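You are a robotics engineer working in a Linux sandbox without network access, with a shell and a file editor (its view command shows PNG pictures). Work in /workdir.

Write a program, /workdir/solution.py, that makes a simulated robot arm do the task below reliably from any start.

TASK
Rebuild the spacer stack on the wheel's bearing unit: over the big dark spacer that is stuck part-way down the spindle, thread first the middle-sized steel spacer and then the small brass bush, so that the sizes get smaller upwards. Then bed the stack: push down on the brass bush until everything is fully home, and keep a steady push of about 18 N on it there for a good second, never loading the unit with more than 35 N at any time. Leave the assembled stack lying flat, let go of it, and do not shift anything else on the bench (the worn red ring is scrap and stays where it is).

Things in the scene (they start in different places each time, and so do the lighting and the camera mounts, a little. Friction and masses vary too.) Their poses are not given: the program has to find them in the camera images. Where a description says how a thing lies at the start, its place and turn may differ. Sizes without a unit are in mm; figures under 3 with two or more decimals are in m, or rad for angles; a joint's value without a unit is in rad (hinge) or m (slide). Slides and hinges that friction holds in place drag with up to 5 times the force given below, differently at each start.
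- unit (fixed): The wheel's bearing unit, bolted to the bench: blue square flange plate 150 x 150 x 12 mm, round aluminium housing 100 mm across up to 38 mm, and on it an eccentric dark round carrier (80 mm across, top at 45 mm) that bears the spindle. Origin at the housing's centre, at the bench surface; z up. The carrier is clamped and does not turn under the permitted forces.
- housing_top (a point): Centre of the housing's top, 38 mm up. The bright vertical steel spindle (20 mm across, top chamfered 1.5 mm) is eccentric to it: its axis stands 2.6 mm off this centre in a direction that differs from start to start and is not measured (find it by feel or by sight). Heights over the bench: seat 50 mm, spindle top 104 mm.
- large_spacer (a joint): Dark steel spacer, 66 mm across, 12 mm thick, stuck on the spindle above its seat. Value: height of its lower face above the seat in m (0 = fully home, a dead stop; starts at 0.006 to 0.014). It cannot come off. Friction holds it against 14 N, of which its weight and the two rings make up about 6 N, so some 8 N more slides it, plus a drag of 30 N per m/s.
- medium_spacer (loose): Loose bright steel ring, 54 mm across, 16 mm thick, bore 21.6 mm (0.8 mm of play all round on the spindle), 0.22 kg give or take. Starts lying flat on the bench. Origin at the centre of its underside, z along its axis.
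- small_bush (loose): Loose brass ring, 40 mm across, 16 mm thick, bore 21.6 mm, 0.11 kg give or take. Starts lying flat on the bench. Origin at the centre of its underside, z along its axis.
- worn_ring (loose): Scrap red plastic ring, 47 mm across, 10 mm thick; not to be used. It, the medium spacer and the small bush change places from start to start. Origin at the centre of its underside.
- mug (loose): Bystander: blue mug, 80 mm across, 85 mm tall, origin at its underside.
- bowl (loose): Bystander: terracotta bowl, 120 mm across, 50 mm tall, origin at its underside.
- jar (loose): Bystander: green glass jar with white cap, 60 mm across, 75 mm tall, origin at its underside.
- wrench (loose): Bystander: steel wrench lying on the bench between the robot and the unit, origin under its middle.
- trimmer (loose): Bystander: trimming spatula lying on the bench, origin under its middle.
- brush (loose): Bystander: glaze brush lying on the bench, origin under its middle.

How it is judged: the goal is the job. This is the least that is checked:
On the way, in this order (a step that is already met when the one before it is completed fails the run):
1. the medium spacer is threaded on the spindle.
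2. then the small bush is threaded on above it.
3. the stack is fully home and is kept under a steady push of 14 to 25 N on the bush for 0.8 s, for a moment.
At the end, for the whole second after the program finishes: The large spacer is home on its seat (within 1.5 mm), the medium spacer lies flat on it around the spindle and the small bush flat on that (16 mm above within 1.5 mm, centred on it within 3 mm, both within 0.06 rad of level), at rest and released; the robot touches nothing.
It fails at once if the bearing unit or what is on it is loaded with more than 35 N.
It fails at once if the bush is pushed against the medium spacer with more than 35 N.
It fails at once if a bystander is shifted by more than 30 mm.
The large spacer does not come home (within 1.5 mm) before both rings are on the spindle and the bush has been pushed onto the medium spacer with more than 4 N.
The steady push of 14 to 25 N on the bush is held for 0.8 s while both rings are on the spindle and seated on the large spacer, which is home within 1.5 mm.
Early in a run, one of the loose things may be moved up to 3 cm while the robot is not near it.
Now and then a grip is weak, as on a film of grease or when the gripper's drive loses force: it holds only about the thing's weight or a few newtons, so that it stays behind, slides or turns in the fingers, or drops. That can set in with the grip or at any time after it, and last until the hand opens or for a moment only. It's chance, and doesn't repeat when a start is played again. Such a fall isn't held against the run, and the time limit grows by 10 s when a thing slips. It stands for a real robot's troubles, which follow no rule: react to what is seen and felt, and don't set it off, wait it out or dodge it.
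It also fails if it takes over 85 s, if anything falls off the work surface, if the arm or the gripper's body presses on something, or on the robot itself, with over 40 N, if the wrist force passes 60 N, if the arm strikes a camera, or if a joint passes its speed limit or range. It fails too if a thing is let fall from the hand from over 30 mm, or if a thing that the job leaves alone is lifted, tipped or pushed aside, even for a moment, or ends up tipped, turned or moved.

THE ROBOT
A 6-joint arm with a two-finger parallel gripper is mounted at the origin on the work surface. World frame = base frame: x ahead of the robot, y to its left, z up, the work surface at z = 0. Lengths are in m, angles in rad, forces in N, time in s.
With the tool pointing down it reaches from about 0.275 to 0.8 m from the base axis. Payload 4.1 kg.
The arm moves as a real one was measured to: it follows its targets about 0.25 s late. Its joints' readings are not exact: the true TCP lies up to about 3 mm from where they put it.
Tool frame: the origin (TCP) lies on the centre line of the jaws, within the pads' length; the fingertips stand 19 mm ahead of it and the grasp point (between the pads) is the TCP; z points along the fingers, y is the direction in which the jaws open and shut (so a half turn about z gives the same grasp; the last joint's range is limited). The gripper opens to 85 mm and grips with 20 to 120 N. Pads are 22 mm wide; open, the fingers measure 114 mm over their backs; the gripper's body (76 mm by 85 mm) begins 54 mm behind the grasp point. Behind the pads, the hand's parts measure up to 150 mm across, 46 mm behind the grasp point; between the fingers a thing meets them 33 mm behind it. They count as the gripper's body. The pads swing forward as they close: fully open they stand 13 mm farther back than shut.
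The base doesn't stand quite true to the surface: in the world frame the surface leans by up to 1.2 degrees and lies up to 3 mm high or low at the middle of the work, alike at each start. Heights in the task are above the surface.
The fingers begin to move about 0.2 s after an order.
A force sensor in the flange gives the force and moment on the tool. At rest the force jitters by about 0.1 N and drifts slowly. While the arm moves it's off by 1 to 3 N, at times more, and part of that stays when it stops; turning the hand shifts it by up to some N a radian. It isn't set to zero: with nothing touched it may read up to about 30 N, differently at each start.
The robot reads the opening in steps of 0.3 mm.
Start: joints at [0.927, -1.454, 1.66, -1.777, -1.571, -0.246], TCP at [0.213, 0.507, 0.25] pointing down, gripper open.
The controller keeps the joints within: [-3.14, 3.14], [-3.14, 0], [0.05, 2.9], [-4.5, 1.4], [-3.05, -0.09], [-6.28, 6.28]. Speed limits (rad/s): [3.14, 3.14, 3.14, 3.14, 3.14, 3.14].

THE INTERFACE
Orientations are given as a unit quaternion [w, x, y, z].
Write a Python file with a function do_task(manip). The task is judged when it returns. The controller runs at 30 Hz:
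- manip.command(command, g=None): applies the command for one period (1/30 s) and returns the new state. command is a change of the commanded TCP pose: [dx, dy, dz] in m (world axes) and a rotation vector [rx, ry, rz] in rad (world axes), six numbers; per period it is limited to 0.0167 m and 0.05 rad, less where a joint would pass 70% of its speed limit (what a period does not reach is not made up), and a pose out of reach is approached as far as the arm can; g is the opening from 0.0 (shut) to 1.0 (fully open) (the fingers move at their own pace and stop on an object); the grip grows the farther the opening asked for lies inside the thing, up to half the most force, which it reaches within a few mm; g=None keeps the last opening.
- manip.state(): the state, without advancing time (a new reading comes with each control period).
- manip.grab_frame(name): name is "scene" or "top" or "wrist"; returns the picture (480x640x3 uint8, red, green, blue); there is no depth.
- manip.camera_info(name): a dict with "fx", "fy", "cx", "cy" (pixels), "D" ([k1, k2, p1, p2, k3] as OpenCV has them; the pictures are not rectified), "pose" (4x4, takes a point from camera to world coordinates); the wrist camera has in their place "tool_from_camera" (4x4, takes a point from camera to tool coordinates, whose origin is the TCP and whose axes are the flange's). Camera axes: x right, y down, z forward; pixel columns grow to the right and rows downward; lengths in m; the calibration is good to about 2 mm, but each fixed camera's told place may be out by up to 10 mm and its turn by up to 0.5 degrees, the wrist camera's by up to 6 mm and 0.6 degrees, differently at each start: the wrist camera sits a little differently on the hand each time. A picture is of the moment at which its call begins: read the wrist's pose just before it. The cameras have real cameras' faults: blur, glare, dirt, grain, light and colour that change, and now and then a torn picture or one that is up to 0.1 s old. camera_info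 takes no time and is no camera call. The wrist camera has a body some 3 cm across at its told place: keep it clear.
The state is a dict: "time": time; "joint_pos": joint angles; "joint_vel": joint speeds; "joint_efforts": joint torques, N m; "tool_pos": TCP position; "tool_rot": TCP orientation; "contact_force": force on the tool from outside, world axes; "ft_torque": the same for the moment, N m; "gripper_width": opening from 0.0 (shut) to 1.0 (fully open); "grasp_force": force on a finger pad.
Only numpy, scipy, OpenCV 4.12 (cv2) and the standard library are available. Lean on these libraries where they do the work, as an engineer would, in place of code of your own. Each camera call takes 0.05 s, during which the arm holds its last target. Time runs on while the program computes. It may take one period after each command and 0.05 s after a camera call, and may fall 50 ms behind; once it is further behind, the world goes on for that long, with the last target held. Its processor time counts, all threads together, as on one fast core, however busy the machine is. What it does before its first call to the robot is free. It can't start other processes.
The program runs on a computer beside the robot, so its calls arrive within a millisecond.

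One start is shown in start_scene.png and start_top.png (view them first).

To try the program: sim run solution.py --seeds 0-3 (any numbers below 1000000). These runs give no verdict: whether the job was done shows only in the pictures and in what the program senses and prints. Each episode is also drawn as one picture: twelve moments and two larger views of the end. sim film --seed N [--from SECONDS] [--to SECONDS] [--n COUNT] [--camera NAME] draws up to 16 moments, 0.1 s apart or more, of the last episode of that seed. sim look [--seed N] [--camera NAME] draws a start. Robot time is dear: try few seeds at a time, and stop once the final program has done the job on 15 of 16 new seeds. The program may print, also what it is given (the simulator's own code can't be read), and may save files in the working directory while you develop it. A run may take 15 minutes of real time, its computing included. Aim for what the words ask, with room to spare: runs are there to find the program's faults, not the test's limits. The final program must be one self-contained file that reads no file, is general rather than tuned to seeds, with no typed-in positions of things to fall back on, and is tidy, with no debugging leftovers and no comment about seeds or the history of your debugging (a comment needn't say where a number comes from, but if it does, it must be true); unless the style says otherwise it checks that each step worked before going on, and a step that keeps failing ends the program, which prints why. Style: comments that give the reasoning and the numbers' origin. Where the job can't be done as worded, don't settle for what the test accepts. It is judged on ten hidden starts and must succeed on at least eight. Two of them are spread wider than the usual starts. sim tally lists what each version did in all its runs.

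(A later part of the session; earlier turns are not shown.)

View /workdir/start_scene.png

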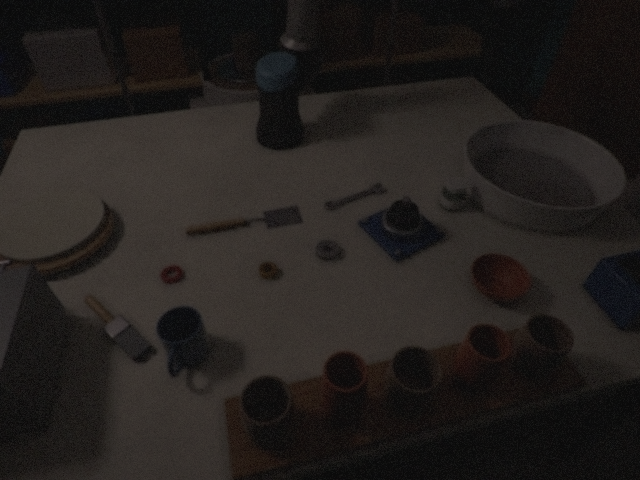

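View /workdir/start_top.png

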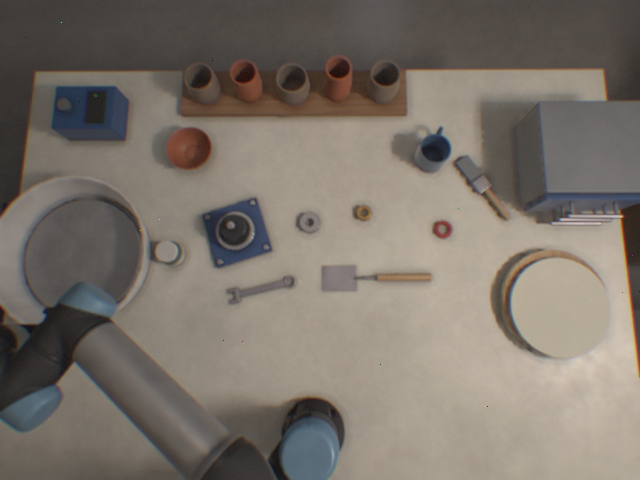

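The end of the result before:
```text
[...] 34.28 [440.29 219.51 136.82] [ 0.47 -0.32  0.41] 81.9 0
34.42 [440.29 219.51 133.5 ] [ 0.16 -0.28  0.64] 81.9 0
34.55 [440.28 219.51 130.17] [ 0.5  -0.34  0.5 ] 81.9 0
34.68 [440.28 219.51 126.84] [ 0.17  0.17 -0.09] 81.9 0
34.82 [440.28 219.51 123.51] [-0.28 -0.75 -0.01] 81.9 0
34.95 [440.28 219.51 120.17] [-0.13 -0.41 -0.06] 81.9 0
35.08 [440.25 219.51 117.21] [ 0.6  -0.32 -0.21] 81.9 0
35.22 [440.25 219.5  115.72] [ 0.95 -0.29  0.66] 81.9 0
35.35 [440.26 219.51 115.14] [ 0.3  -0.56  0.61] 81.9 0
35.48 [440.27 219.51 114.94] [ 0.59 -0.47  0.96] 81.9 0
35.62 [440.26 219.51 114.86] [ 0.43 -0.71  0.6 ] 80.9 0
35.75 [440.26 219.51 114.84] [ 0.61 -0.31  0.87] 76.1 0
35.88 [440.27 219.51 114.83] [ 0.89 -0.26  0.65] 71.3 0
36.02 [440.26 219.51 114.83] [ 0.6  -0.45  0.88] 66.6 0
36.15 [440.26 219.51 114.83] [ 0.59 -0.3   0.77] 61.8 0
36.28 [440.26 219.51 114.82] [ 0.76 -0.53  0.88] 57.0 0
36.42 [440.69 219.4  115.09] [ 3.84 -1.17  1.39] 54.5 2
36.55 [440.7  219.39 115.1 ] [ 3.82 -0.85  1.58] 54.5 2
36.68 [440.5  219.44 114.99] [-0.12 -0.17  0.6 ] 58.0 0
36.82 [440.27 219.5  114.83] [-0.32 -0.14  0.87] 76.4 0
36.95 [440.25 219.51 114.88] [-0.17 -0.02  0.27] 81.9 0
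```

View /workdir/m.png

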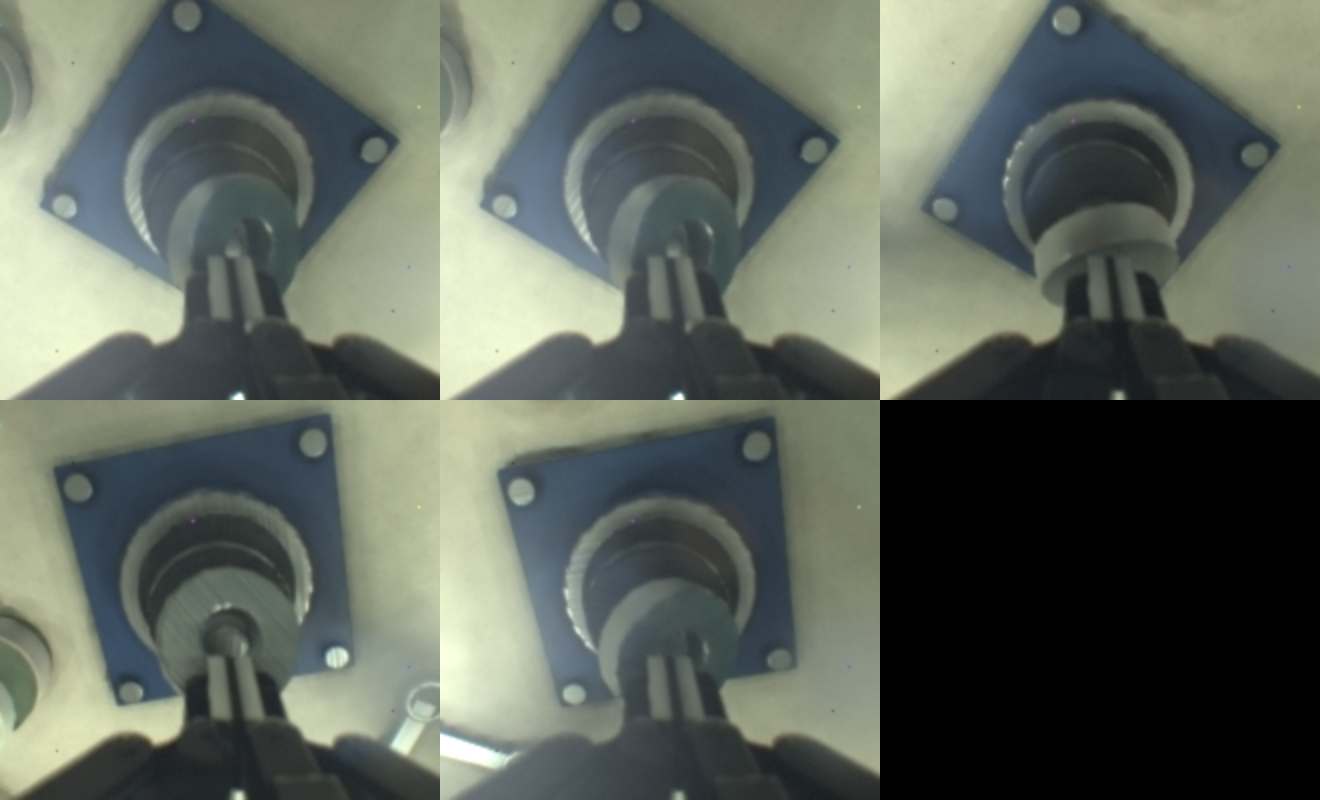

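```bash
cd /workdir; python3 - <<'E'
s=open('solution.py').read()
def rep(a,b):
    global s
    assert s.count(a)==1,a
    s=s.replace(a,b)
def between(a,b,new):
    global s
    i=s.index(a); j=s.index(b,i) if b else len(s)
    s=s[:i]+new+s[j:]
between("    def nudge(",'        view = self.look_down_on(self.spindle, TRAVEL_Z)','''    def pick_off_tip(self, ring):
        """Grip a perched ring; returns the TCP's height over its underside, roughly."""
        arm = self.arm
        wide = 2 * ring.radius + 0.028
        # Such a ring hangs askew, so the fingertips go 4 mm below the tip to take its low side too.
        height = tip_reach(2 * ring.radius) - 0.004
        arm.move(at_height(self.spindle, TRAVEL_Z), hand_down(0), opening=wide)
        arm.tare()
        if arm.feel_down(self.spindle[2] + height, 0.025) is not None:
            raise Retry("the fingers met something on the way down")
        # The ring is hooked on the spindle: close slowly, and let the hand follow it.
        for opening in np.r_[np.linspace(wide, 2 * ring.radius + 0.003, 15),
                             np.linspace(2 * ring.radius + 0.003, 2 * ring.radius - 0.005, 30)]:
            arm.step(arm.target + YIELD * DT * arm.force, opening=opening)
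        self.grip(ring)
        return height

    def threaded(self, ring, rest):
        """Whether a view from above shows the ring round the spindle."""
''')
between("        # Asking for 10 mm less","    def measure_in_hand",'''        self.grip(ring)
        return height

    def grip(self, ring):
        # Asking for 10 mm less gives the full grip, and pads that close up if the ring is lost.
        self.arm.wait(0.55, opening=2 * ring.radius - 0.010)
        if abs(self.arm.opening - 2 * ring.radius + 0.002) > 0.005:
            raise Retry(f"the grip measures {1e3 * self.arm.opening:.0f} mm")
        self.arm.held = ring

''')
between("        arm = self.arm\n        for _ in range(5):\n            top, view",'        raise Failure(f"the {ring.name} would not','''        arm, perched, origin = self.arm, False, None
        for _ in range(5):
            gripped = False
            try:
                if perched:
                    height = self.pick_off_tip(ring)
                else:
                    top, view = self.locate(ring)
                    self.hints[ring] = [top]
                    height = self.pick(ring, top, view)
                    origin = Place(arm.target, arm.rot)
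                gripped = True
                self.thread(ring, height, rest)
                self.hints[ring] = [self.spindle]
            except Retry as reason:
                report(arm, f"{ring.name}: {reason}")
                if gripped:     # it falls about where the hand is now, or is put back
                    self.hints[ring] = [origin.pos if arm.held else arm.pos]
                if arm.target[2] < arm.pos[2]:
                    arm.back_off()
                if arm.held:
                    with suppress(Retry):
                        self.put_back(origin)
            self.release(ring)
            if gripped:
                self.dropped.add(ring)
            at_spindle = np.linalg.norm((self.hints[ring][0] - self.spindle)[:2]) < 0.06
            perched = at_spindle and self.perched()
            if perched:
                report(arm, f"{ring.name} is perched on the spindle's tip")
            elif at_spindle and self.threaded(ring, rest):
                report(arm, f"{ring.name} is on the spindle")
                return
''')
rep('''        return contact if contact is not None and contact > highest + 0.005 else None''','''        # Stopped 5 mm or more down the spindle, it is threaded and will slide the rest of the way.
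        return contact if contact is not None and contact > tip - 0.005 else None''')
rep("for slide in (0, -0.006) for tilt in (0, 0.3, -0.3))","for slide in (0, -0.006) for tilt in (0, 0.25, -0.25, 0.5, -0.5))")
open('solution.py','w').write(s)
E
awk 'length>100' solution.py
(cat solution.py harness.py hook_drop.py; echo "DIST=dict(steel=.03,brass=.025)") > dev.py; sim run dev.py --seeds 18,19
```

```text
seed 18: ran (77.57 s, 1.0 s of it while the program computed)
  peaks (forces smoothed over 0.04 s; joint_speed as a share of its limit): {'wrist_N': 24.68, 'joint_speed': 0.43}
  printed:
    [ 12.1 s] spindle top at (440.2, 219.5, 105.8) mm, fit 0.73
    [ 16.1 s] medium spacer at (528.1, -68.0, -1.7) mm, fit 0.37, hand turned -20 deg
    staged drop [0.45  0.192 0.139]
    [ 21.9 s] medium spacer: it slipped out of the fingers
    [ 24.4 s] medium spacer is perched on the spindle's tip
    [ 28.7 s] medium spacer: the grip measures 44 mm
    [ 31.7 s] medium spacer is perched on the spindle's tip
    [ 36.0 s] medium spacer: the grip measures 44 mm
    [ 39.3 s] medium spacer is perched on the spindle's tip
    [ 43.5 s] medium spacer: the grip measures 45 mm
    [ 47.9 s] medium spacer is on the spindle
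    [ 52.1 s] small bush at (619.7, -145.1, 1.3) mm, fit 0.40, hand turned -20 deg
    staged drop [0.451 0.199 0.142]
    [ 58.7 s] small bush: it slipped out of the fingers
    [ 61.5 s] small bush is perched on the spindle's tip
    [ 66.5 s] small bush sits (-1.0, -0.1, -1.1) mm from where it should in the hand, tilted 0.26 rad, fit 0.38
    [ 69.2 s] small bush does not pass the spindle's tip; trying beside
    [ 76.1 s] small bush is on the spindle
    /workdir/d/r_22231892.pkl
seed 19: ran (76.95 s, 1.65 s of it while the program computed)
  peaks (forces smoothed over 0.04 s; joint_speed as a share of its limit): {'wrist_N': 21.03, 'joint_speed': 0.43}
  printed:
    [ 11.4 s] spindle top at (593.1, 251.6, 106.3) mm, fit 0.80
    [ 17.5 s] medium spacer at (435.0, -226.5, 1.5) mm, fit 0.60, hand turned -80 deg
    staged drop [0.585 0.224 0.14 ]
    [ 24.5 s] medium spacer: it slipped out of the fingers
    [ 27.4 s] medium spacer is perched on the spindle's tip
    [ 31.7 s] medium spacer: the grip measures 44 mm
    [ 43.8 s] medium spacer at (442.3, 86.1, 2.9) mm, fit 0.65, hand turned -50 deg
    [ 50.8 s] medium spacer sits (-0.7, 0.7, -5.8) mm from where it should in the hand, tilted -0.00 rad, fit 0.66
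    [ 59.5 s] medium spacer is on the spindle
    [ 64.8 s] small bush at (546.3, -194.2, 0.5) mm, fit 0.64, hand turned -70 deg
    staged drop [0.592 0.23  0.142]
    [ 71.6 s] small bush: it slipped out of the fingers
    [ 75.5 s] small bush is on the spindle
    /workdir/d/r_22229630.pkl
seed 18 drawn, picture: /workdir/pics/film_32_18.png
seed 19 drawn, picture: /workdir/pics/film_32_19.png
2 run
```

```bash
cd /workdir; python3 - <<'E'
s=open('solution.py').read()
a="TRAVEL_Z + 0.005), opening=0.0)"
assert s.count(a)==1
s=s.replace(a,"TRAVEL_Z + 0.005), hand_down(0), opening=0.0)")
s=s.replace("# The servo is a spring of 16 N/mm, so a target 0.35 mm ahead presses with 6 N.","# The arm is a spring of some 16 N/mm, so a target 0.35 mm ahead presses with 6 N.")
s=s.replace("    on the bench to about","    on the bench to about")
open('solution.py','w').write(s)
E
awk 'length>100' solution.py; sed -n '/def pick(self/,/def measure_in_hand/p;/def perched/,/def push/p' solution.py; md5sum solution.py; sim run solution.py --seeds 2000-2003 | grep -v drawn;  sim run solution.py --seeds 2004-2007 | grep -v drawn
```

```text
    def pick(self, ring, top, above):
        """Grip the ring seen in the view above; returns the TCP's height over its underside."""
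        arm = self.arm
        yaw = grasp_yaw(above, ring, top, self.spindle)
        opening = 2 * (ring.radius + JAW_GAP)
        # The pads swing forward as they close, so the height is set for the closed grip.
        height = TIP_GAP + tip_reach(2 * ring.radius - 0.003)
        close = top + (tip_reach(opening) + (0.024 if ring in self.dropped else 0.013)) * UP
        arm.move(at_height(close, TRAVEL_Z - 0.02), hand_down(yaw), settle=False)
        arm.move(close)
        # A second, slanting view: it shows that the ring is still there, and how high it lies.
        view = self.look()
        pose, _ = self.fit_lying([above, view], ring, top)
        _, quality = fit_ring([view], ring, pose)
        report(arm, f"{ring.name} at {in_mm(pose[:3])}, fit {quality:.2f}, "
                    f"hand turned {np.degrees(yaw):.0f} deg")
        if quality < 0.3:       # good close views gave 0.37 or more in trials
            raise Retry("the close view does not agree with the first")

        # Sight gives the height to some 2 mm only, so the open fingertips feel for the bench.
        arm.move(at_height(pose, arm.target[2]), settle=False)
        arm.tare()
        level = pose[2] + tip_reach(opening)
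        touched = arm.feel_down(level - 0.005, 0.03, slow=(level + 0.004, 0.007))
        if touched is not None and touched > level + 0.009:
            raise Retry("the fingers met something on the way down")
        underside = pose[2] if touched is None else touched - tip_reach(opening)
        arm.move(at_height(arm.target, underside + height), settle=False)
        arm.wait(0.15)
        self.grip(ring)
        return height

    def grip(self, ring):
        # Asking for 10 mm less gives the full grip, and pads that close up if the ring is lost.
        self.arm.wait(0.55, opening=2 * ring.radius - 0.010)
        if abs(self.arm.opening - 2 * ring.radius + 0.002) > 0.005:
            raise Retry(f"the grip measures {1e3 * self.arm.opening:.0f} mm")
        self.arm.held = ring

    def measure_in_hand(self, ring, height):
    def perched(self):
        """Whether a ring stands on the spindle's tip; the shut fingertips feel for it."""
        arm = self.arm
        arm.rise(TRAVEL_Z + 0.005)
        arm.move(at_height(self.spindle, TRAVEL_Z + 0.005), hand_down(0), opening=0.0)
        arm.tare()
        # A perched ring's top is 16 mm above the tip, that of a threaded bush at most 4 mm.
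        found = arm.feel_down(self.spindle[2] + tip_reach(0.0) + 0.010, 0.025) is not None
        arm.rise()
        return found

    def pick_off_tip(self, ring):
        """Grip a perched ring; returns the TCP's height over its underside, roughly."""
        arm = self.arm
        wide = 2 * ring.radius + 0.028
        # Such a ring hangs askew, so the fingertips go 4 mm below the tip to take its low side too.
        height = tip_reach(2 * ring.radius) - 0.004
        arm.move(at_height(self.spindle, TRAVEL_Z), hand_down(0), opening=wide)
        arm.tare()
        if arm.feel_down(self.spindle[2] + height, 0.025) is not None:
            raise Retry("the fingers met something on the way down")
        # The ring is hooked on the spindle: close slowly, and let the hand follow it.
        for opening in np.r_[np.linspace(wide, 2 * ring.radius + 0.003, 15),
                             np.linspace(2 * ring.radius + 0.003, 2 * ring.radius - 0.005, 30)]:
            arm.step(arm.target + YIELD * DT * arm.force, opening=opening)
        self.grip(ring)
        return height

    def threaded(self, ring, rest):
        """Whether a view from above shows the ring round the spindle."""
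        view = self.look_down_on(self.spindle, TRAVEL_Z)
        plan = Plan(view, at_height(self.spindle, self.bench + rest + 0.010 + THICK), 0.06, 0.001)
        radius = plan.distance_to(self.spindle)
        face = plan.log[(radius > BORE + 0.003) & (radius < ring.radius - 0.002)]
        below = plan.log[(radius > ring.radius + 0.002) & (radius < ring.radius + 0.004)]
        contrast = np.median(face, axis=0) - np.median(below, axis=0)
        # Steel is brighter than the dark spacer under it, and brass yellower than the steel:
        # in trials by 0.47 or more with the ring there, and by at most 0.11 without it.
        return (contrast[0] - contrast[2] if ring.colour == "brass" else contrast.mean()) > 0.27

    def fit_on(self, ring, rest):
        """Bring the ring onto the stack, where its underside is rest above the bench when home."""
        arm, perched, origin = self.arm, False, None
        for _ in range(5):
            gripped = False
            try:
                if perched:
                    height = self.pick_off_tip(ring)
                else:
                    top, view = self.locate(ring)
                    self.hints[ring] = [top]
                    height = self.pick(ring, top, view)
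                    origin = Place(arm.target, arm.rot)
                gripped = True
                self.thread(ring, height, rest)
                self.hints[ring] = [self.spindle]
            except Retry as reason:
                report(arm, f"{ring.name}: {reason}")
                if gripped:     # it falls about where the hand is now, or is put back
                    self.hints[ring] = [origin.pos if arm.held else arm.pos]
                if arm.target[2] < arm.pos[2]:
                    arm.back_off()
                if arm.held:
                    with suppress(Retry):
                        self.put_back(origin)
            self.release(ring)
            if gripped:
                self.dropped.add(ring)
            at_spindle = np.linalg.norm((self.hints[ring][0] - self.spindle)[:2]) < 0.06
            perched = at_spindle and self.perched()
            if perched:
                report(arm, f"{ring.name} is perched on the spindle's tip")
            elif at_spindle and self.threaded(ring, rest):
                report(arm, f"{ring.name} is on the spindle")
                return
        raise Failure(f"the {ring.name} would not go on in five tries")

    def push(self, force, home, seconds):
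78f805f69769838f160887da7a2e33d8  solution.py
seed 2000: ran (63.48 s, 1.19 s of it while the program computed)
  peaks (forces smoothed over 0.04 s; joint_speed as a share of its limit): {'wrist_N': 17.44, 'joint_speed': 0.42}
  printed:
    [ 12.4 s] spindle top at (609.4, 38.2, 104.6) mm, fit 0.70
    [ 16.9 s] medium spacer at (528.4, -233.0, -1.8) mm, fit 0.40, hand turned -40 deg
    [ 23.0 s] medium spacer sits (-0.4, 0.9, 0.0) mm from where it should in the hand, tilted 0.00 rad, fit 0.52
    [ 32.9 s] medium spacer is on the spindle
    [ 37.3 s] small bush at (652.8, -91.2, 3.1) mm, fit 0.46, hand turned -70 deg
    [ 43.8 s] small bush sits (-0.9, 0.7, 0.0) mm from where it should in the hand, tilted 0.00 rad, fit 0.57
    [ 53.0 s] small bush is on the spindle
    [ 62.2 s] done: held 17.5 N with the stack -0.3 mm from home
seed 2001: ran (62.11 s, 1.16 s of it while the program computed)
  peaks (forces smoothed over 0.04 s; joint_speed as a share of its limit): {'wrist_N': 17.74, 'joint_speed': 0.46}
  printed:
    [ 12.1 s] spindle top at (611.3, 89.5, 105.0) mm, fit 0.77
    [ 16.0 s] medium spacer at (590.0, -89.9, 0.1) mm, fit 0.57, hand turned 30 deg
    [ 21.7 s] medium spacer sits (-0.5, 0.3, 0.0) mm from where it should in the hand, tilted 0.00 rad, fit 0.58
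    [ 31.6 s] medium spacer is on the spindle
    [ 35.9 s] small bush at (483.9, -294.3, -2.3) mm, fit 0.58, hand turned 30 deg
    [ 42.4 s] small bush sits (-0.3, 0.1, 0.0) mm from where it should in the hand, tilted 0.00 rad, fit 0.59
    [ 51.7 s] small bush is on the spindle
    [ 60.8 s] done: held 18.1 N with the stack -0.3 mm from home
seed 2002: ran (68.03 s, 1.27 s of it while the program computed)
  peaks (forces smoothed over 0.04 s; joint_speed as a share of its limit): {'wrist_N': 25.27, 'joint_speed': 0.48}
  printed:
    [ 11.6 s] spindle top at (625.5, 128.4, 105.4) mm, fit 0.77
    [ 19.1 s] medium spacer at (388.2, -177.0, 1.1) mm, fit 0.58, hand turned 10 deg
    [ 25.9 s] medium spacer sits (-1.3, 0.4, 0.1) mm from where it should in the hand, tilted 0.00 rad, fit 0.62
    [ 36.0 s] medium spacer is on the spindle
    [ 41.3 s] small bush at (467.0, -343.7, -1.6) mm, fit 0.62, hand turned 60 deg
    [ 48.4 s] small bush sits (-0.4, 0.4, 0.0) mm from where it should in the hand, tilted 0.00 rad, fit 0.59
    [ 57.8 s] small bush is on the spindle
    [ 66.7 s] done: held 17.7 N with the stack -0.3 mm from home
seed 2003: ran (61.28 s, 1.2 s of it while the program computed)
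  peaks (forces smoothed over 0.04 s; joint_speed as a share of its limit): {'wrist_N': 26.9, 'joint_speed': 0.44}
  printed:
    [ 10.3 s] spindle top at (401.4, 161.7, 105.3) mm, fit 0.80
    [ 14.5 s] medium spacer at (381.3, -159.9, -0.2) mm, fit 0.58, hand turned 0 deg
    [ 20.7 s] medium spacer sits (-0.2, 0.2, -0.1) mm from where it should in the hand, tilted -0.00 rad, fit 0.55
    [ 30.8 s] medium spacer is on the spindle
    [ 35.1 s] small bush at (552.2, -226.6, -0.2) mm, fit 0.60, hand turned 10 deg
    [ 41.8 s] small bush sits (-0.9, 0.1, -0.0) mm from where it should in the hand, tilted 0.00 rad, fit 0.57
    [ 51.2 s] small bush is on the spindle
    [ 60.0 s] done: held 18.2 N with the stack -0.2 mm from home
4 run
seed 2004: ran (59.27 s, 1.12 s of it while the program computed)
  peaks (forces smoothed over 0.04 s; joint_speed as a share of its limit): {'wrist_N': 24.35, 'joint_speed': 0.41}
  printed:
    [ 11.3 s] spindle top at (515.8, 3.0, 104.2) mm, fit 0.76
    [ 14.7 s] medium spacer at (653.6, -25.0, 1.1) mm, fit 0.49, hand turned 0 deg
    [ 20.1 s] medium spacer sits (0.0, 0.4, 0.0) mm from where it should in the hand, tilted 0.00 rad, fit 0.48
    [ 30.1 s] medium spacer is on the spindle
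    [ 33.9 s] small bush at (398.1, -211.3, -1.8) mm, fit 0.53, hand turned 0 deg
    [ 39.7 s] small bush sits (-0.3, -0.2, -0.0) mm from where it should in the hand, tilted 0.00 rad, fit 0.47
    [ 49.3 s] small bush is on the spindle
    [ 58.0 s] done: held 17.9 N with the stack -0.2 mm from home
seed 2005: ran (62.43 s, 1.12 s of it while the program computed)
  peaks (forces smoothed over 0.04 s; joint_speed as a share of its limit): {'wrist_N': 22.75, 'joint_speed': 0.43}
  printed:
    [ 11.2 s] spindle top at (515.5, 231.1, 106.0) mm, fit 0.84
    [ 15.8 s] medium spacer at (410.1, -189.4, -0.0) mm, fit 0.60, hand turned -20 deg
    [ 22.7 s] medium spacer sits (-0.8, 0.9, -0.0) mm from where it should in the hand, tilted -0.00 rad, fit 0.65
    [ 32.0 s] medium spacer is on the spindle
    [ 36.9 s] small bush at (599.7, -115.6, 0.7) mm, fit 0.62, hand turned -60 deg
    [ 43.3 s] small bush sits (-0.7, 0.9, -0.0) mm from where it should in the hand, tilted 0.00 rad, fit 0.63
    [ 51.9 s] small bush is on the spindle
    [ 61.1 s] done: held 18.0 N with the stack -0.3 mm from home
seed 2006: ran (62.87 s, 1.15 s of it while the program computed)
  peaks (forces smoothed over 0.04 s; joint_speed as a share of its limit): {'wrist_N': 21.97, 'joint_speed': 0.51}
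  printed:
    [ 11.9 s] spindle top at (601.4, 193.5, 105.8) mm, fit 0.78
    [ 17.0 s] medium spacer at (572.7, -44.7, 1.4) mm, fit 0.64, hand turned 80 deg
    [ 23.8 s] medium spacer sits (-0.6, -0.2, -0.0) mm from where it should in the hand, tilted 0.00 rad, fit 0.60
    [ 32.5 s] medium spacer is on the spindle
    [ 37.3 s] small bush at (433.5, -206.5, -0.6) mm, fit 0.64, hand turned 40 deg
    [ 44.0 s] small bush sits (-0.7, -0.1, -0.0) mm from where it should in the hand, tilted 0.00 rad, fit 0.66
    [ 52.0 s] small bush is on the spindle
    [ 61.6 s] done: held 17.8 N with the stack -0.3 mm from home
seed 2007: ran (75.69 s, 1.68 s of it while the program computed)
  peaks (forces smoothed over 0.04 s; joint_speed as a share of its limit): {'wrist_N': 17.88, 'joint_speed': 0.44}
  printed:
    [ 11.7 s] spindle top at (582.6, 67.1, 104.8) mm, fit 0.81
    [ 17.2 s] medium spacer at (425.7, -399.6, -3.3) mm, fit 0.52, hand turned 50 deg
    [ 24.2 s] medium spacer sits (0.9, 0.5, -0.0) mm from where it should in the hand, tilted -0.00 rad, fit 0.65
    [ 33.7 s] medium spacer is on the spindle
    [ 38.8 s] small bush at (615.8, -225.8, 0.6) mm, fit 0.62, hand turned -80 deg
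    [ 42.8 s] small bush: it slipped out of the fingers
    [ 49.1 s] small bush at (615.9, -225.5, 0.6) mm, fit 0.63, hand turned -80 deg
    [ 56.4 s] small bush sits (-0.9, 0.6, -0.0) mm from where it should in the hand, tilted 0.00 rad, fit 0.69
    [ 65.1 s] small bush is on the spindle
    [ 74.4 s] done: held 17.8 N with the stack -0.3 mm from home
4 run
```

```bash
cd /workdir; sim run solution.py --seeds 2008-2011 | grep -v drawn;  sim run solution.py --seeds 2012-2015 | grep -v drawn; python3 - <<'E'
import cv2,glob,numpy as np
ims=[]
for s in range(2000,2016):
    im=cv2.imread(glob.glob(f'pics/film_*_{s}.png')[-1])
    a=im[0:225,0:300]; b=im[450:675,900:1200]; c=im[780:1005,230:400]
    ims.append(np.hstack([a,b,c]))
cv2.imwrite('m.png',np.vstack([np.hstack(ims[i:i+2]) for i in range(0,16,2)]))
E
```

View /workdir/m.png

```text
seed 2008: ran (62.98 s, 3.04 s of it while the program computed)
  peaks (forces smoothed over 0.04 s; joint_speed as a share of its limit): {'wrist_N': 10.37, 'joint_speed': 0.43}
  printed:
    [ 12.4 s] spindle top at (538.4, 33.8, 104.5) mm, fit 0.74
    [ 17.1 s] medium spacer at (591.5, -265.6, -0.3) mm, fit 0.56, hand turned -50 deg
    [ 23.3 s] medium spacer sits (-0.5, 0.8, -0.0) mm from where it should in the hand, tilted -0.00 rad, fit 0.55
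    [ 43.0 s] medium spacer at (516.2, -165.3, 8.7) mm, fit 0.26, hand turned 50 deg
    [ 43.0 s] medium spacer: the close view does not agree with the first
    [ 49.0 s] medium spacer at (519.8, -162.0, -2.4) mm, fit 0.29, hand turned 50 deg
    [ 49.0 s] medium spacer: the close view does not agree with the first
    [ 54.8 s] medium spacer at (519.8, -162.2, -2.9) mm, fit 0.30, hand turned 50 deg
    [ 54.8 s] medium spacer: the close view does not agree with the first
    [ 60.6 s] medium spacer at (519.9, -162.1, -2.8) mm, fit 0.29, hand turned 50 deg
    [ 60.6 s] medium spacer: the close view does not agree with the first
    [ 61.7 s] giving up: the medium spacer would not go on in five tries
seed 2009: ran (62.01 s, 1.16 s of it while the program computed)
  peaks (forces smoothed over 0.04 s; joint_speed as a share of its limit): {'wrist_N': 18.15, 'joint_speed': 0.42}
  printed:
    [ 11.5 s] spindle top at (493.1, 169.5, 105.5) mm, fit 0.79
    [ 15.5 s] medium spacer at (648.9, -100.1, 1.0) mm, fit 0.57, hand turned 20 deg
    [ 21.7 s] medium spacer sits (-0.6, 0.2, 0.0) mm from where it should in the hand, tilted 0.00 rad, fit 0.63
    [ 31.9 s] medium spacer is on the spindle
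    [ 35.9 s] small bush at (488.5, -195.1, 0.7) mm, fit 0.69, hand turned -20 deg
    [ 42.4 s] small bush sits (-1.1, 0.3, -0.0) mm from where it should in the hand, tilted 0.00 rad, fit 0.66
    [ 51.8 s] small bush is on the spindle
    [ 60.7 s] done: held 17.9 N with the stack -0.2 mm from home
seed 2010: ran (72.63 s, 1.83 s of it while the program computed)
  peaks (forces smoothed over 0.04 s; joint_speed as a share of its limit): {'wrist_N': 19.11, 'joint_speed': 0.43}
  printed:
    [ 11.0 s] spindle top at (428.5, 220.3, 105.7) mm, fit 0.77
    [ 17.4 s] medium spacer at (508.2, -451.6, -2.4) mm, fit 0.57, hand turned -20 deg
    [ 21.5 s] medium spacer: it slipped out of the fingers
    [ 25.6 s] medium spacer at (506.8, -454.4, -3.4) mm, fit 0.56, hand turned -20 deg
    [ 33.8 s] medium spacer sits (-0.6, 0.5, 0.0) mm from where it should in the hand, tilted 0.00 rad, fit 0.56
    [ 43.4 s] medium spacer is on the spindle
    [ 47.4 s] small bush at (505.6, -63.7, 1.3) mm, fit 0.50, hand turned -30 deg
    [ 53.5 s] small bush sits (-0.8, 0.2, -0.0) mm from where it should in the hand, tilted -0.00 rad, fit 0.60
    [ 62.4 s] small bush is on the spindle
    [ 71.3 s] done: held 17.9 N with the stack -0.2 mm from home
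seed 2011: ran (63.33 s, 1.1 s of it while the program computed)
  peaks (forces smoothed over 0.04 s; joint_speed as a share of its limit): {'wrist_N': 19.48, 'joint_speed': 0.42}
  printed:
    [ 11.8 s] spindle top at (614.3, 53.8, 104.7) mm, fit 0.79
    [ 17.5 s] medium spacer at (491.9, -157.1, 1.7) mm, fit 0.41, hand turned 0 deg
    [ 23.8 s] medium spacer sits (-0.6, 0.3, 0.0) mm from where it should in the hand, tilted 0.00 rad, fit 0.49
    [ 33.6 s] medium spacer is on the spindle
    [ 37.6 s] small bush at (542.6, -277.4, -0.6) mm, fit 0.41, hand turned 0 deg
    [ 43.9 s] small bush sits (-0.4, 0.4, 0.0) mm from where it should in the hand, tilted -0.00 rad, fit 0.51
    [ 52.9 s] small bush is on the spindle
    [ 62.0 s] done: held 17.7 N with the stack -0.3 mm from home
4 run
seed 2012: ran (62.38 s, 1.2 s of it while the program computed)
  peaks (forces smoothed over 0.04 s; joint_speed as a share of its limit): {'wrist_N': 18.51, 'joint_speed': 0.5}
  printed:
    [ 12.8 s] spindle top at (421.5, 11.9, 104.2) mm, fit 0.79
    [ 17.8 s] medium spacer at (395.5, -372.2, -3.8) mm, fit 0.60, hand turned 50 deg
    [ 24.2 s] medium spacer sits (0.2, 0.1, -0.0) mm from where it should in the hand, tilted 0.00 rad, fit 0.58
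    [ 33.4 s] medium spacer is on the spindle
    [ 37.3 s] small bush at (572.7, -242.3, -0.7) mm, fit 0.61, hand turned 0 deg
    [ 43.4 s] small bush sits (-0.5, -0.1, -0.0) mm from where it should in the hand, tilted 0.00 rad, fit 0.57
    [ 51.8 s] small bush is on the spindle
    [ 61.1 s] done: held 18.0 N with the stack -0.2 mm from home
seed 2013: ran (63.43 s, 1.18 s of it while the program computed)
  peaks (forces smoothed over 0.04 s; joint_speed as a share of its limit): {'wrist_N': 21.94, 'joint_speed': 0.43}
  printed:
    [ 11.0 s] spindle top at (547.0, 207.8, 105.8) mm, fit 0.76
    [ 15.5 s] medium spacer at (449.0, -206.1, -0.9) mm, fit 0.61, hand turned 0 deg
    [ 22.2 s] medium spacer sits (-0.3, 0.9, 0.0) mm from where it should in the hand, tilted 0.00 rad, fit 0.59
    [ 31.7 s] medium spacer is on the spindle
    [ 36.8 s] small bush at (419.2, -391.5, -0.0) mm, fit 0.62, hand turned -20 deg
    [ 44.5 s] small bush sits (-1.0, 0.9, -0.0) mm from where it should in the hand, tilted -0.00 rad, fit 0.59
    [ 52.8 s] small bush is on the spindle
    [ 62.1 s] done: held 17.8 N with the stack -0.2 mm from home
seed 2014: ran (61.64 s, 1.16 s of it while the program computed)
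  peaks (forces smoothed over 0.04 s; joint_speed as a share of its limit): {'wrist_N': 20.83, 'joint_speed': 0.42}
  printed:
    [ 10.4 s] spindle top at (670.0, 215.1, 106.2) mm, fit 0.74
    [ 14.8 s] medium spacer at (465.1, -37.8, 2.7) mm, fit 0.60, hand turned 0 deg
    [ 22.1 s] medium spacer sits (-1.7, 0.6, 0.0) mm from where it should in the hand, tilted 0.00 rad, fit 0.62
    [ 30.8 s] medium spacer is on the spindle
    [ 35.5 s] small bush at (489.4, -289.4, 0.7) mm, fit 0.65, hand turned 10 deg
    [ 42.9 s] small bush sits (-1.4, 0.6, 0.0) mm from where it should in the hand, tilted 0.00 rad, fit 0.55
    [ 50.9 s] small bush is on the spindle
    [ 60.3 s] done: held 17.4 N with the stack -0.4 mm from home
seed 2015: ran (61.63 s, 1.18 s of it while the program computed)
  peaks (forces smoothed over 0.04 s; joint_speed as a share of its limit): {'wrist_N': 18.38, 'joint_speed': 0.5}
  printed:
    [ 12.3 s] spindle top at (479.7, 71.1, 104.7) mm, fit 0.75
    [ 15.8 s] medium spacer at (594.4, -65.6, 3.0) mm, fit 0.36, hand turned 20 deg
    [ 21.6 s] medium spacer sits (-0.8, -0.0, 0.1) mm from where it should in the hand, tilted 0.00 rad, fit 0.47
    [ 31.9 s] medium spacer is on the spindle
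    [ 36.1 s] small bush at (452.6, -194.9, -0.6) mm, fit 0.45, hand turned 40 deg
    [ 42.2 s] small bush sits (-0.4, 0.2, 0.0) mm from where it should in the hand, tilted 0.00 rad, fit 0.53
    [ 51.6 s] small bush is on the spindle
    [ 60.3 s] done: held 17.9 N with the stack -0.2 mm from home
4 run
```

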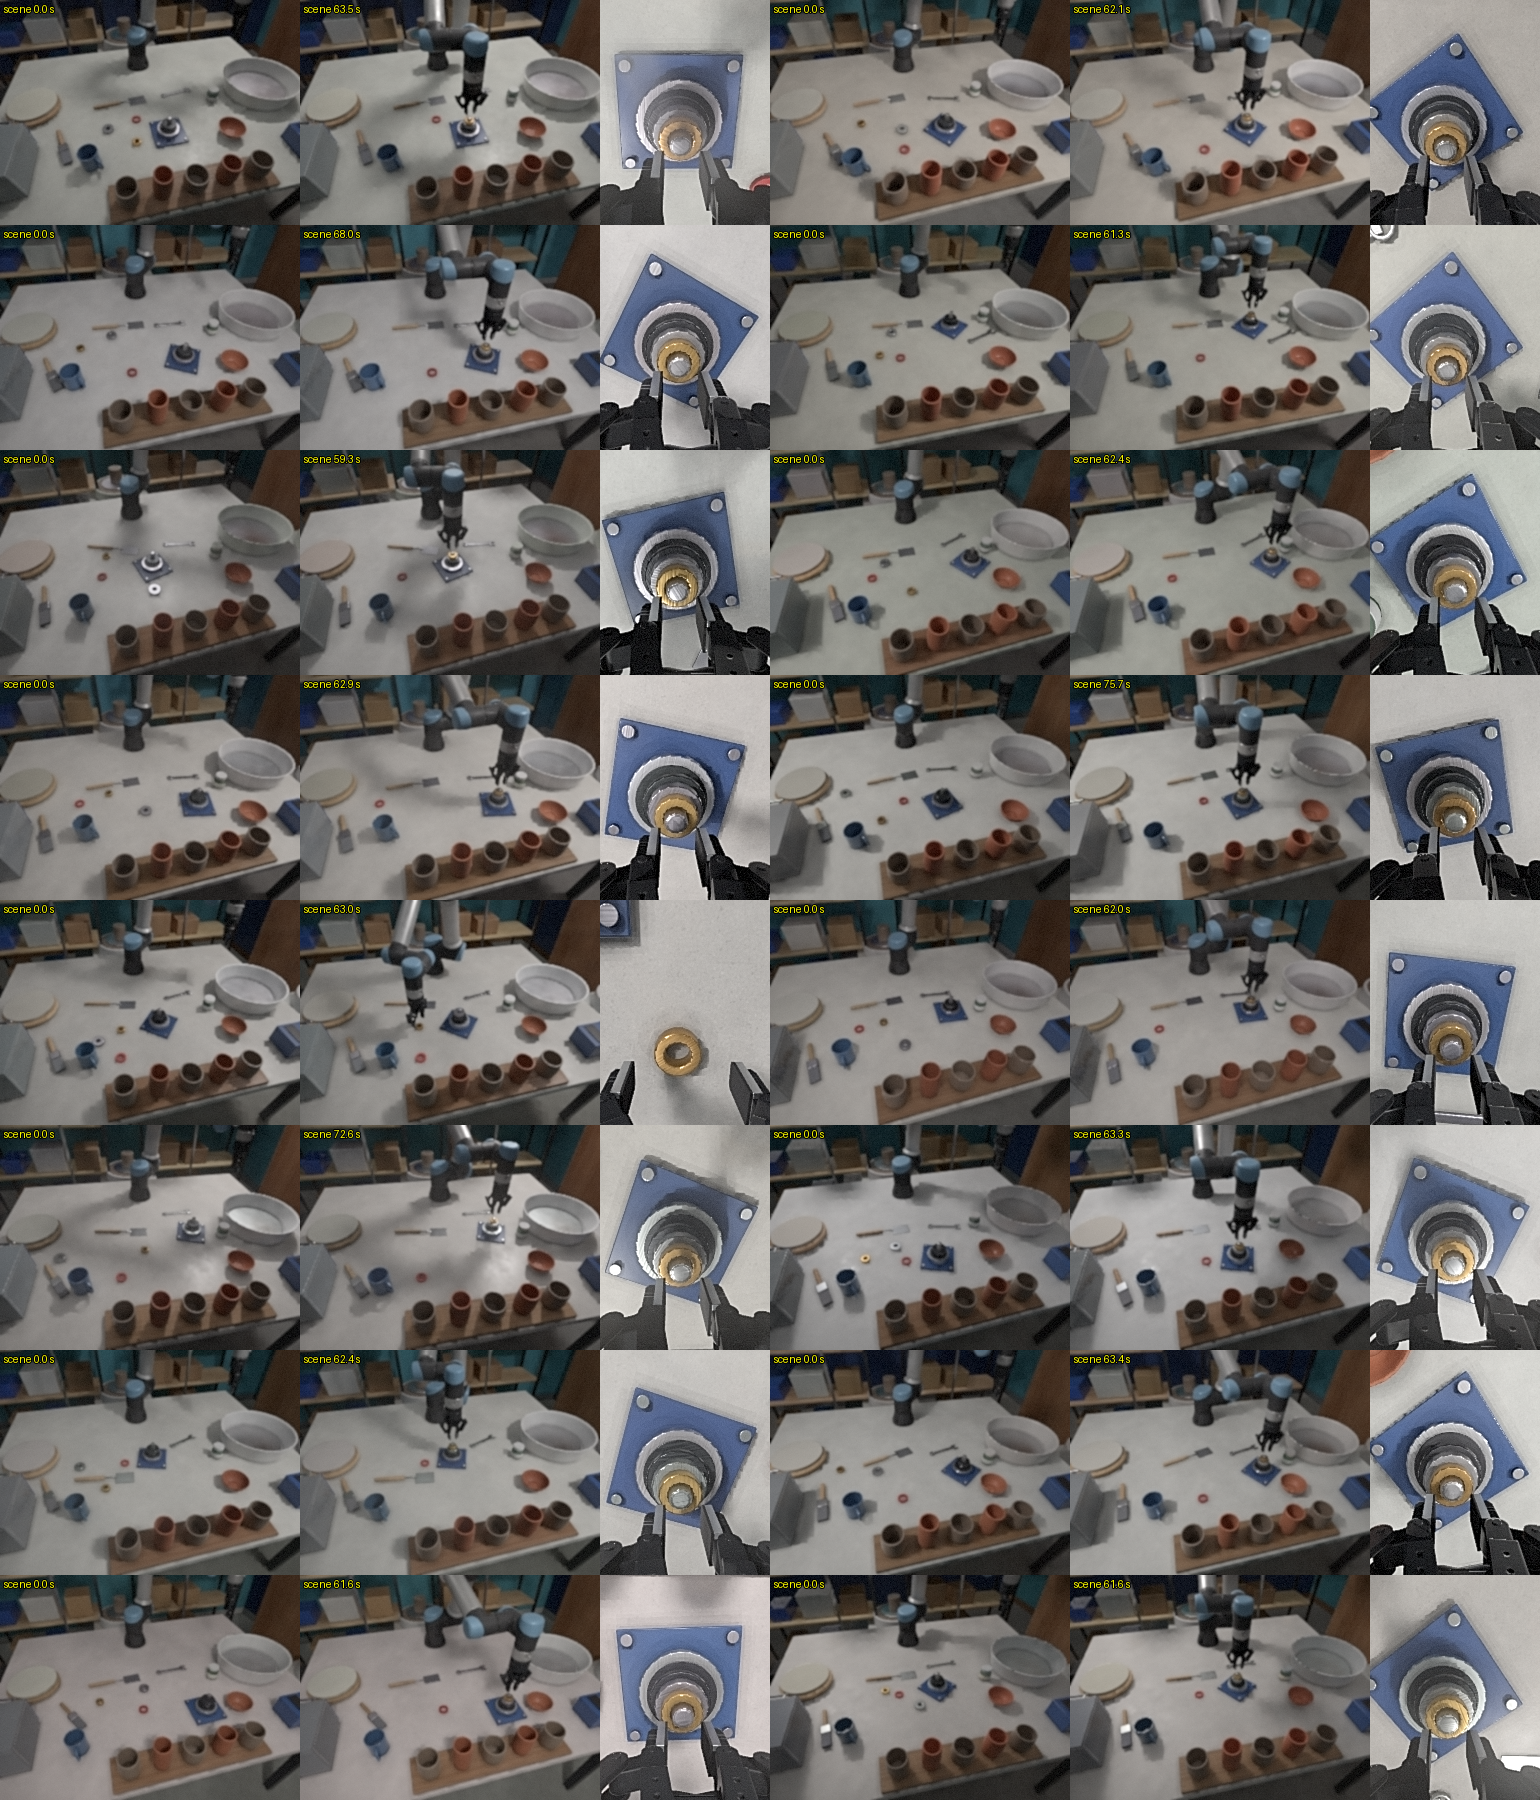

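```bash
cd /workdir; f=$(sim film --seed 2008 --from 26 --to 37 --n 12 --camera wrist | grep -o '/workdir[^ ]*png'); cp $f m.png; sim tally solution.py | tail -25; md5sum solution.py
```

View /workdir/m.png

```text
versions 1-3: 4 runs
version 4, dev.py: 4 runs, on seeds 4,6,9,11; peak wrist force 26 N, highest fall 0 mm, largest shift of a thing to be left alone 0 mm
version 5, dev.py: 4 runs, on seeds 11,32,39,41; peak wrist force 14 N, highest fall 0 mm, largest shift of a thing to be left alone 0 mm
version 6, dev.py: 4 runs, on seeds 3,11,31,41; peak wrist force 51 N, highest fall 82 mm, largest shift of a thing to be left alone 0 mm
version 7, dev.py: 1 runs, on seeds 12; peak wrist force 17 N, highest fall 0 mm, largest shift of a thing to be left alone 0 mm
version 8, dev.py: 1 runs, on seeds 13; peak wrist force 13 N, highest fall 2 mm, largest shift of a thing to be left alone 0 mm
version 9, dev.py: 6 runs, on seeds 100-105; peak wrist force 22 N, highest fall 0 mm, largest shift of a thing to be left alone 0 mm
version 10, dev.py: 2 runs, on seeds 14-15; peak wrist force 26 N, highest fall 66 mm, largest shift of a thing to be left alone 0 mm
version 11, dev.py: 2 runs, on seeds 16-17; peak wrist force 13 N, highest fall 38 mm, largest shift of a thing to be left alone 0 mm
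version 12, dev.py: 1 runs, on seeds 17; peak wrist force 15 N, highest fall 53 mm, largest shift of a thing to be left alone 35 mm
version 13, dev.py: 1 runs, on seeds 18; peak wrist force 21 N, highest fall 6 mm, largest shift of a thing to be left alone 0 mm
version 14, dev.py: 2 runs, on seeds 18-19; peak wrist force 25 N, highest fall 13 mm, largest shift of a thing to be left alone 0 mm
version 15, solution.py as it stands: 16 runs, on seeds 2000-2015; peak wrist force 27 N, highest fall 0 mm, largest shift of a thing to be left alone 0 mm
78f805f69769838f160887da7a2e33d8  solution.py
```

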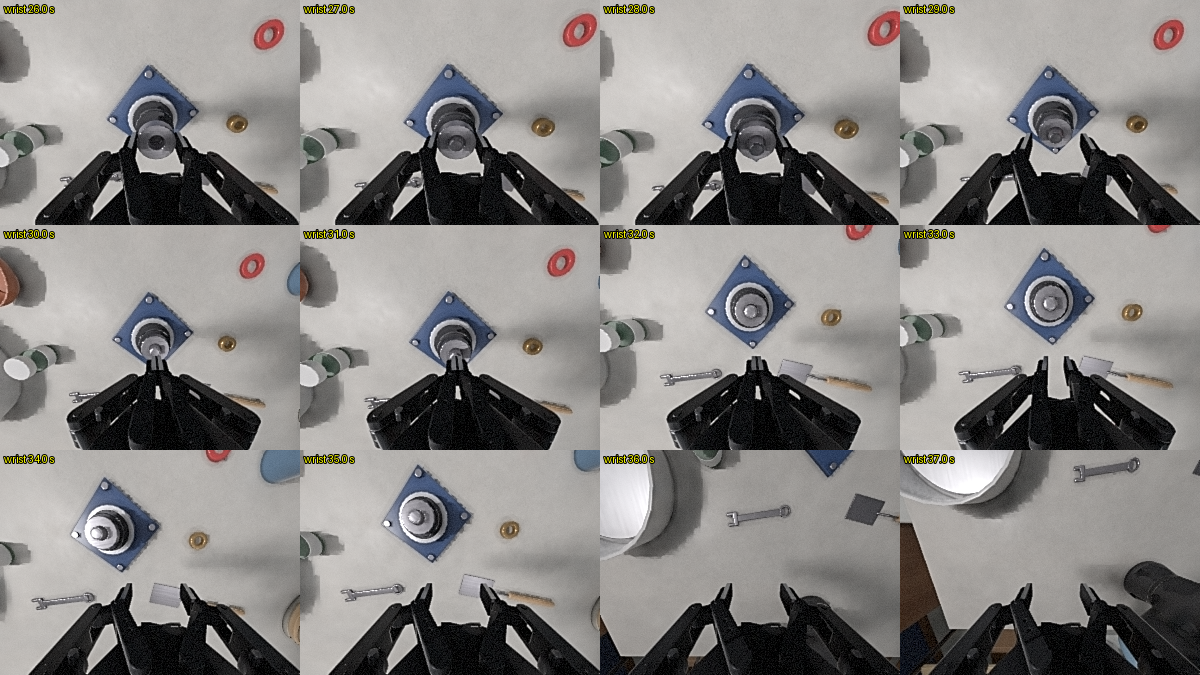

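```bash
cd /workdir; f=$(sim film --seed 17 --from 45 --to 67 --n 16 --camera scene | grep -o '/workdir[^ ]*png'); cp $f m.png; mkdir -p dev_files; mv p0.py p1.py t*.py hook_*.py harness.py dev.py dv.py s0.py d looks dev_files/; rm -rf __pycache__; ls
```

View /workdir/m.png

```text
dev_files
m.png
pics
solution.py
start_scene.png
start_top.png
```

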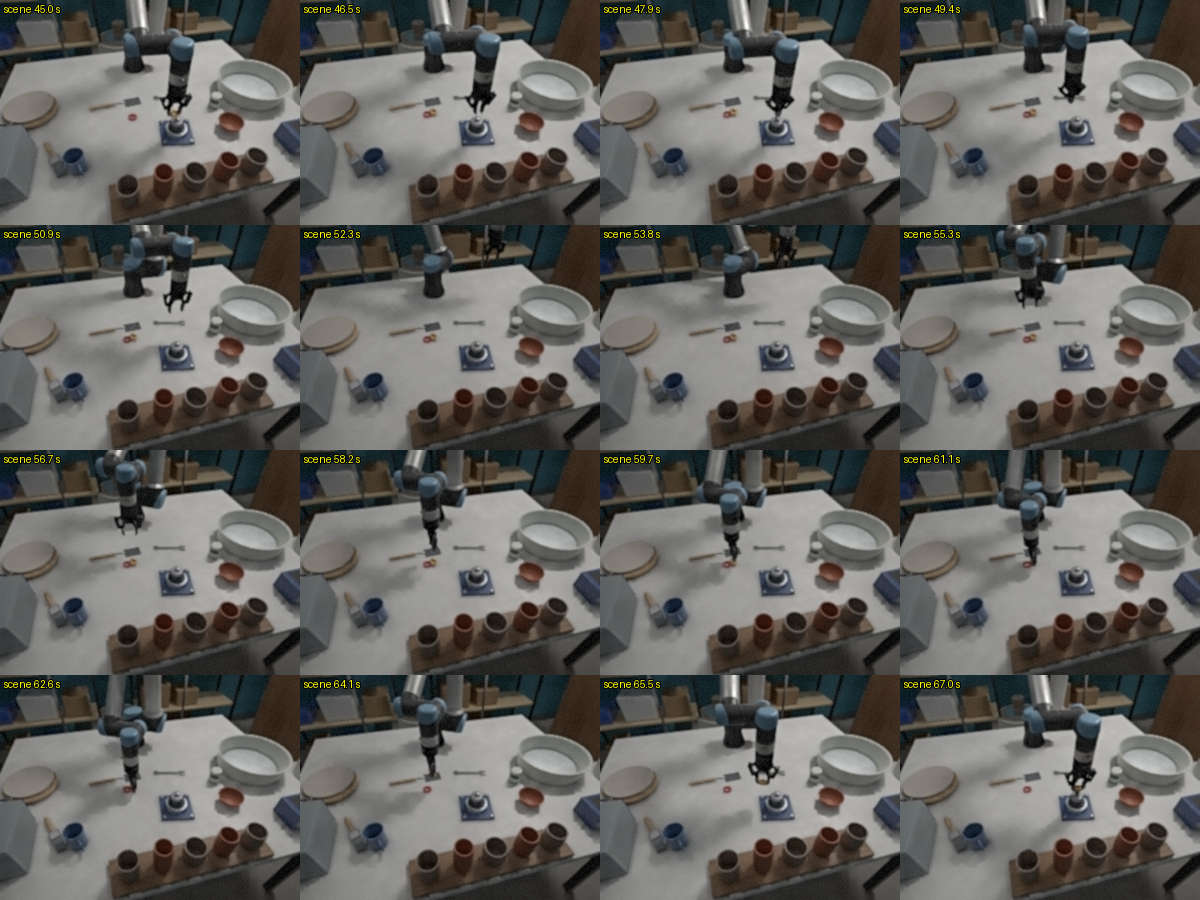

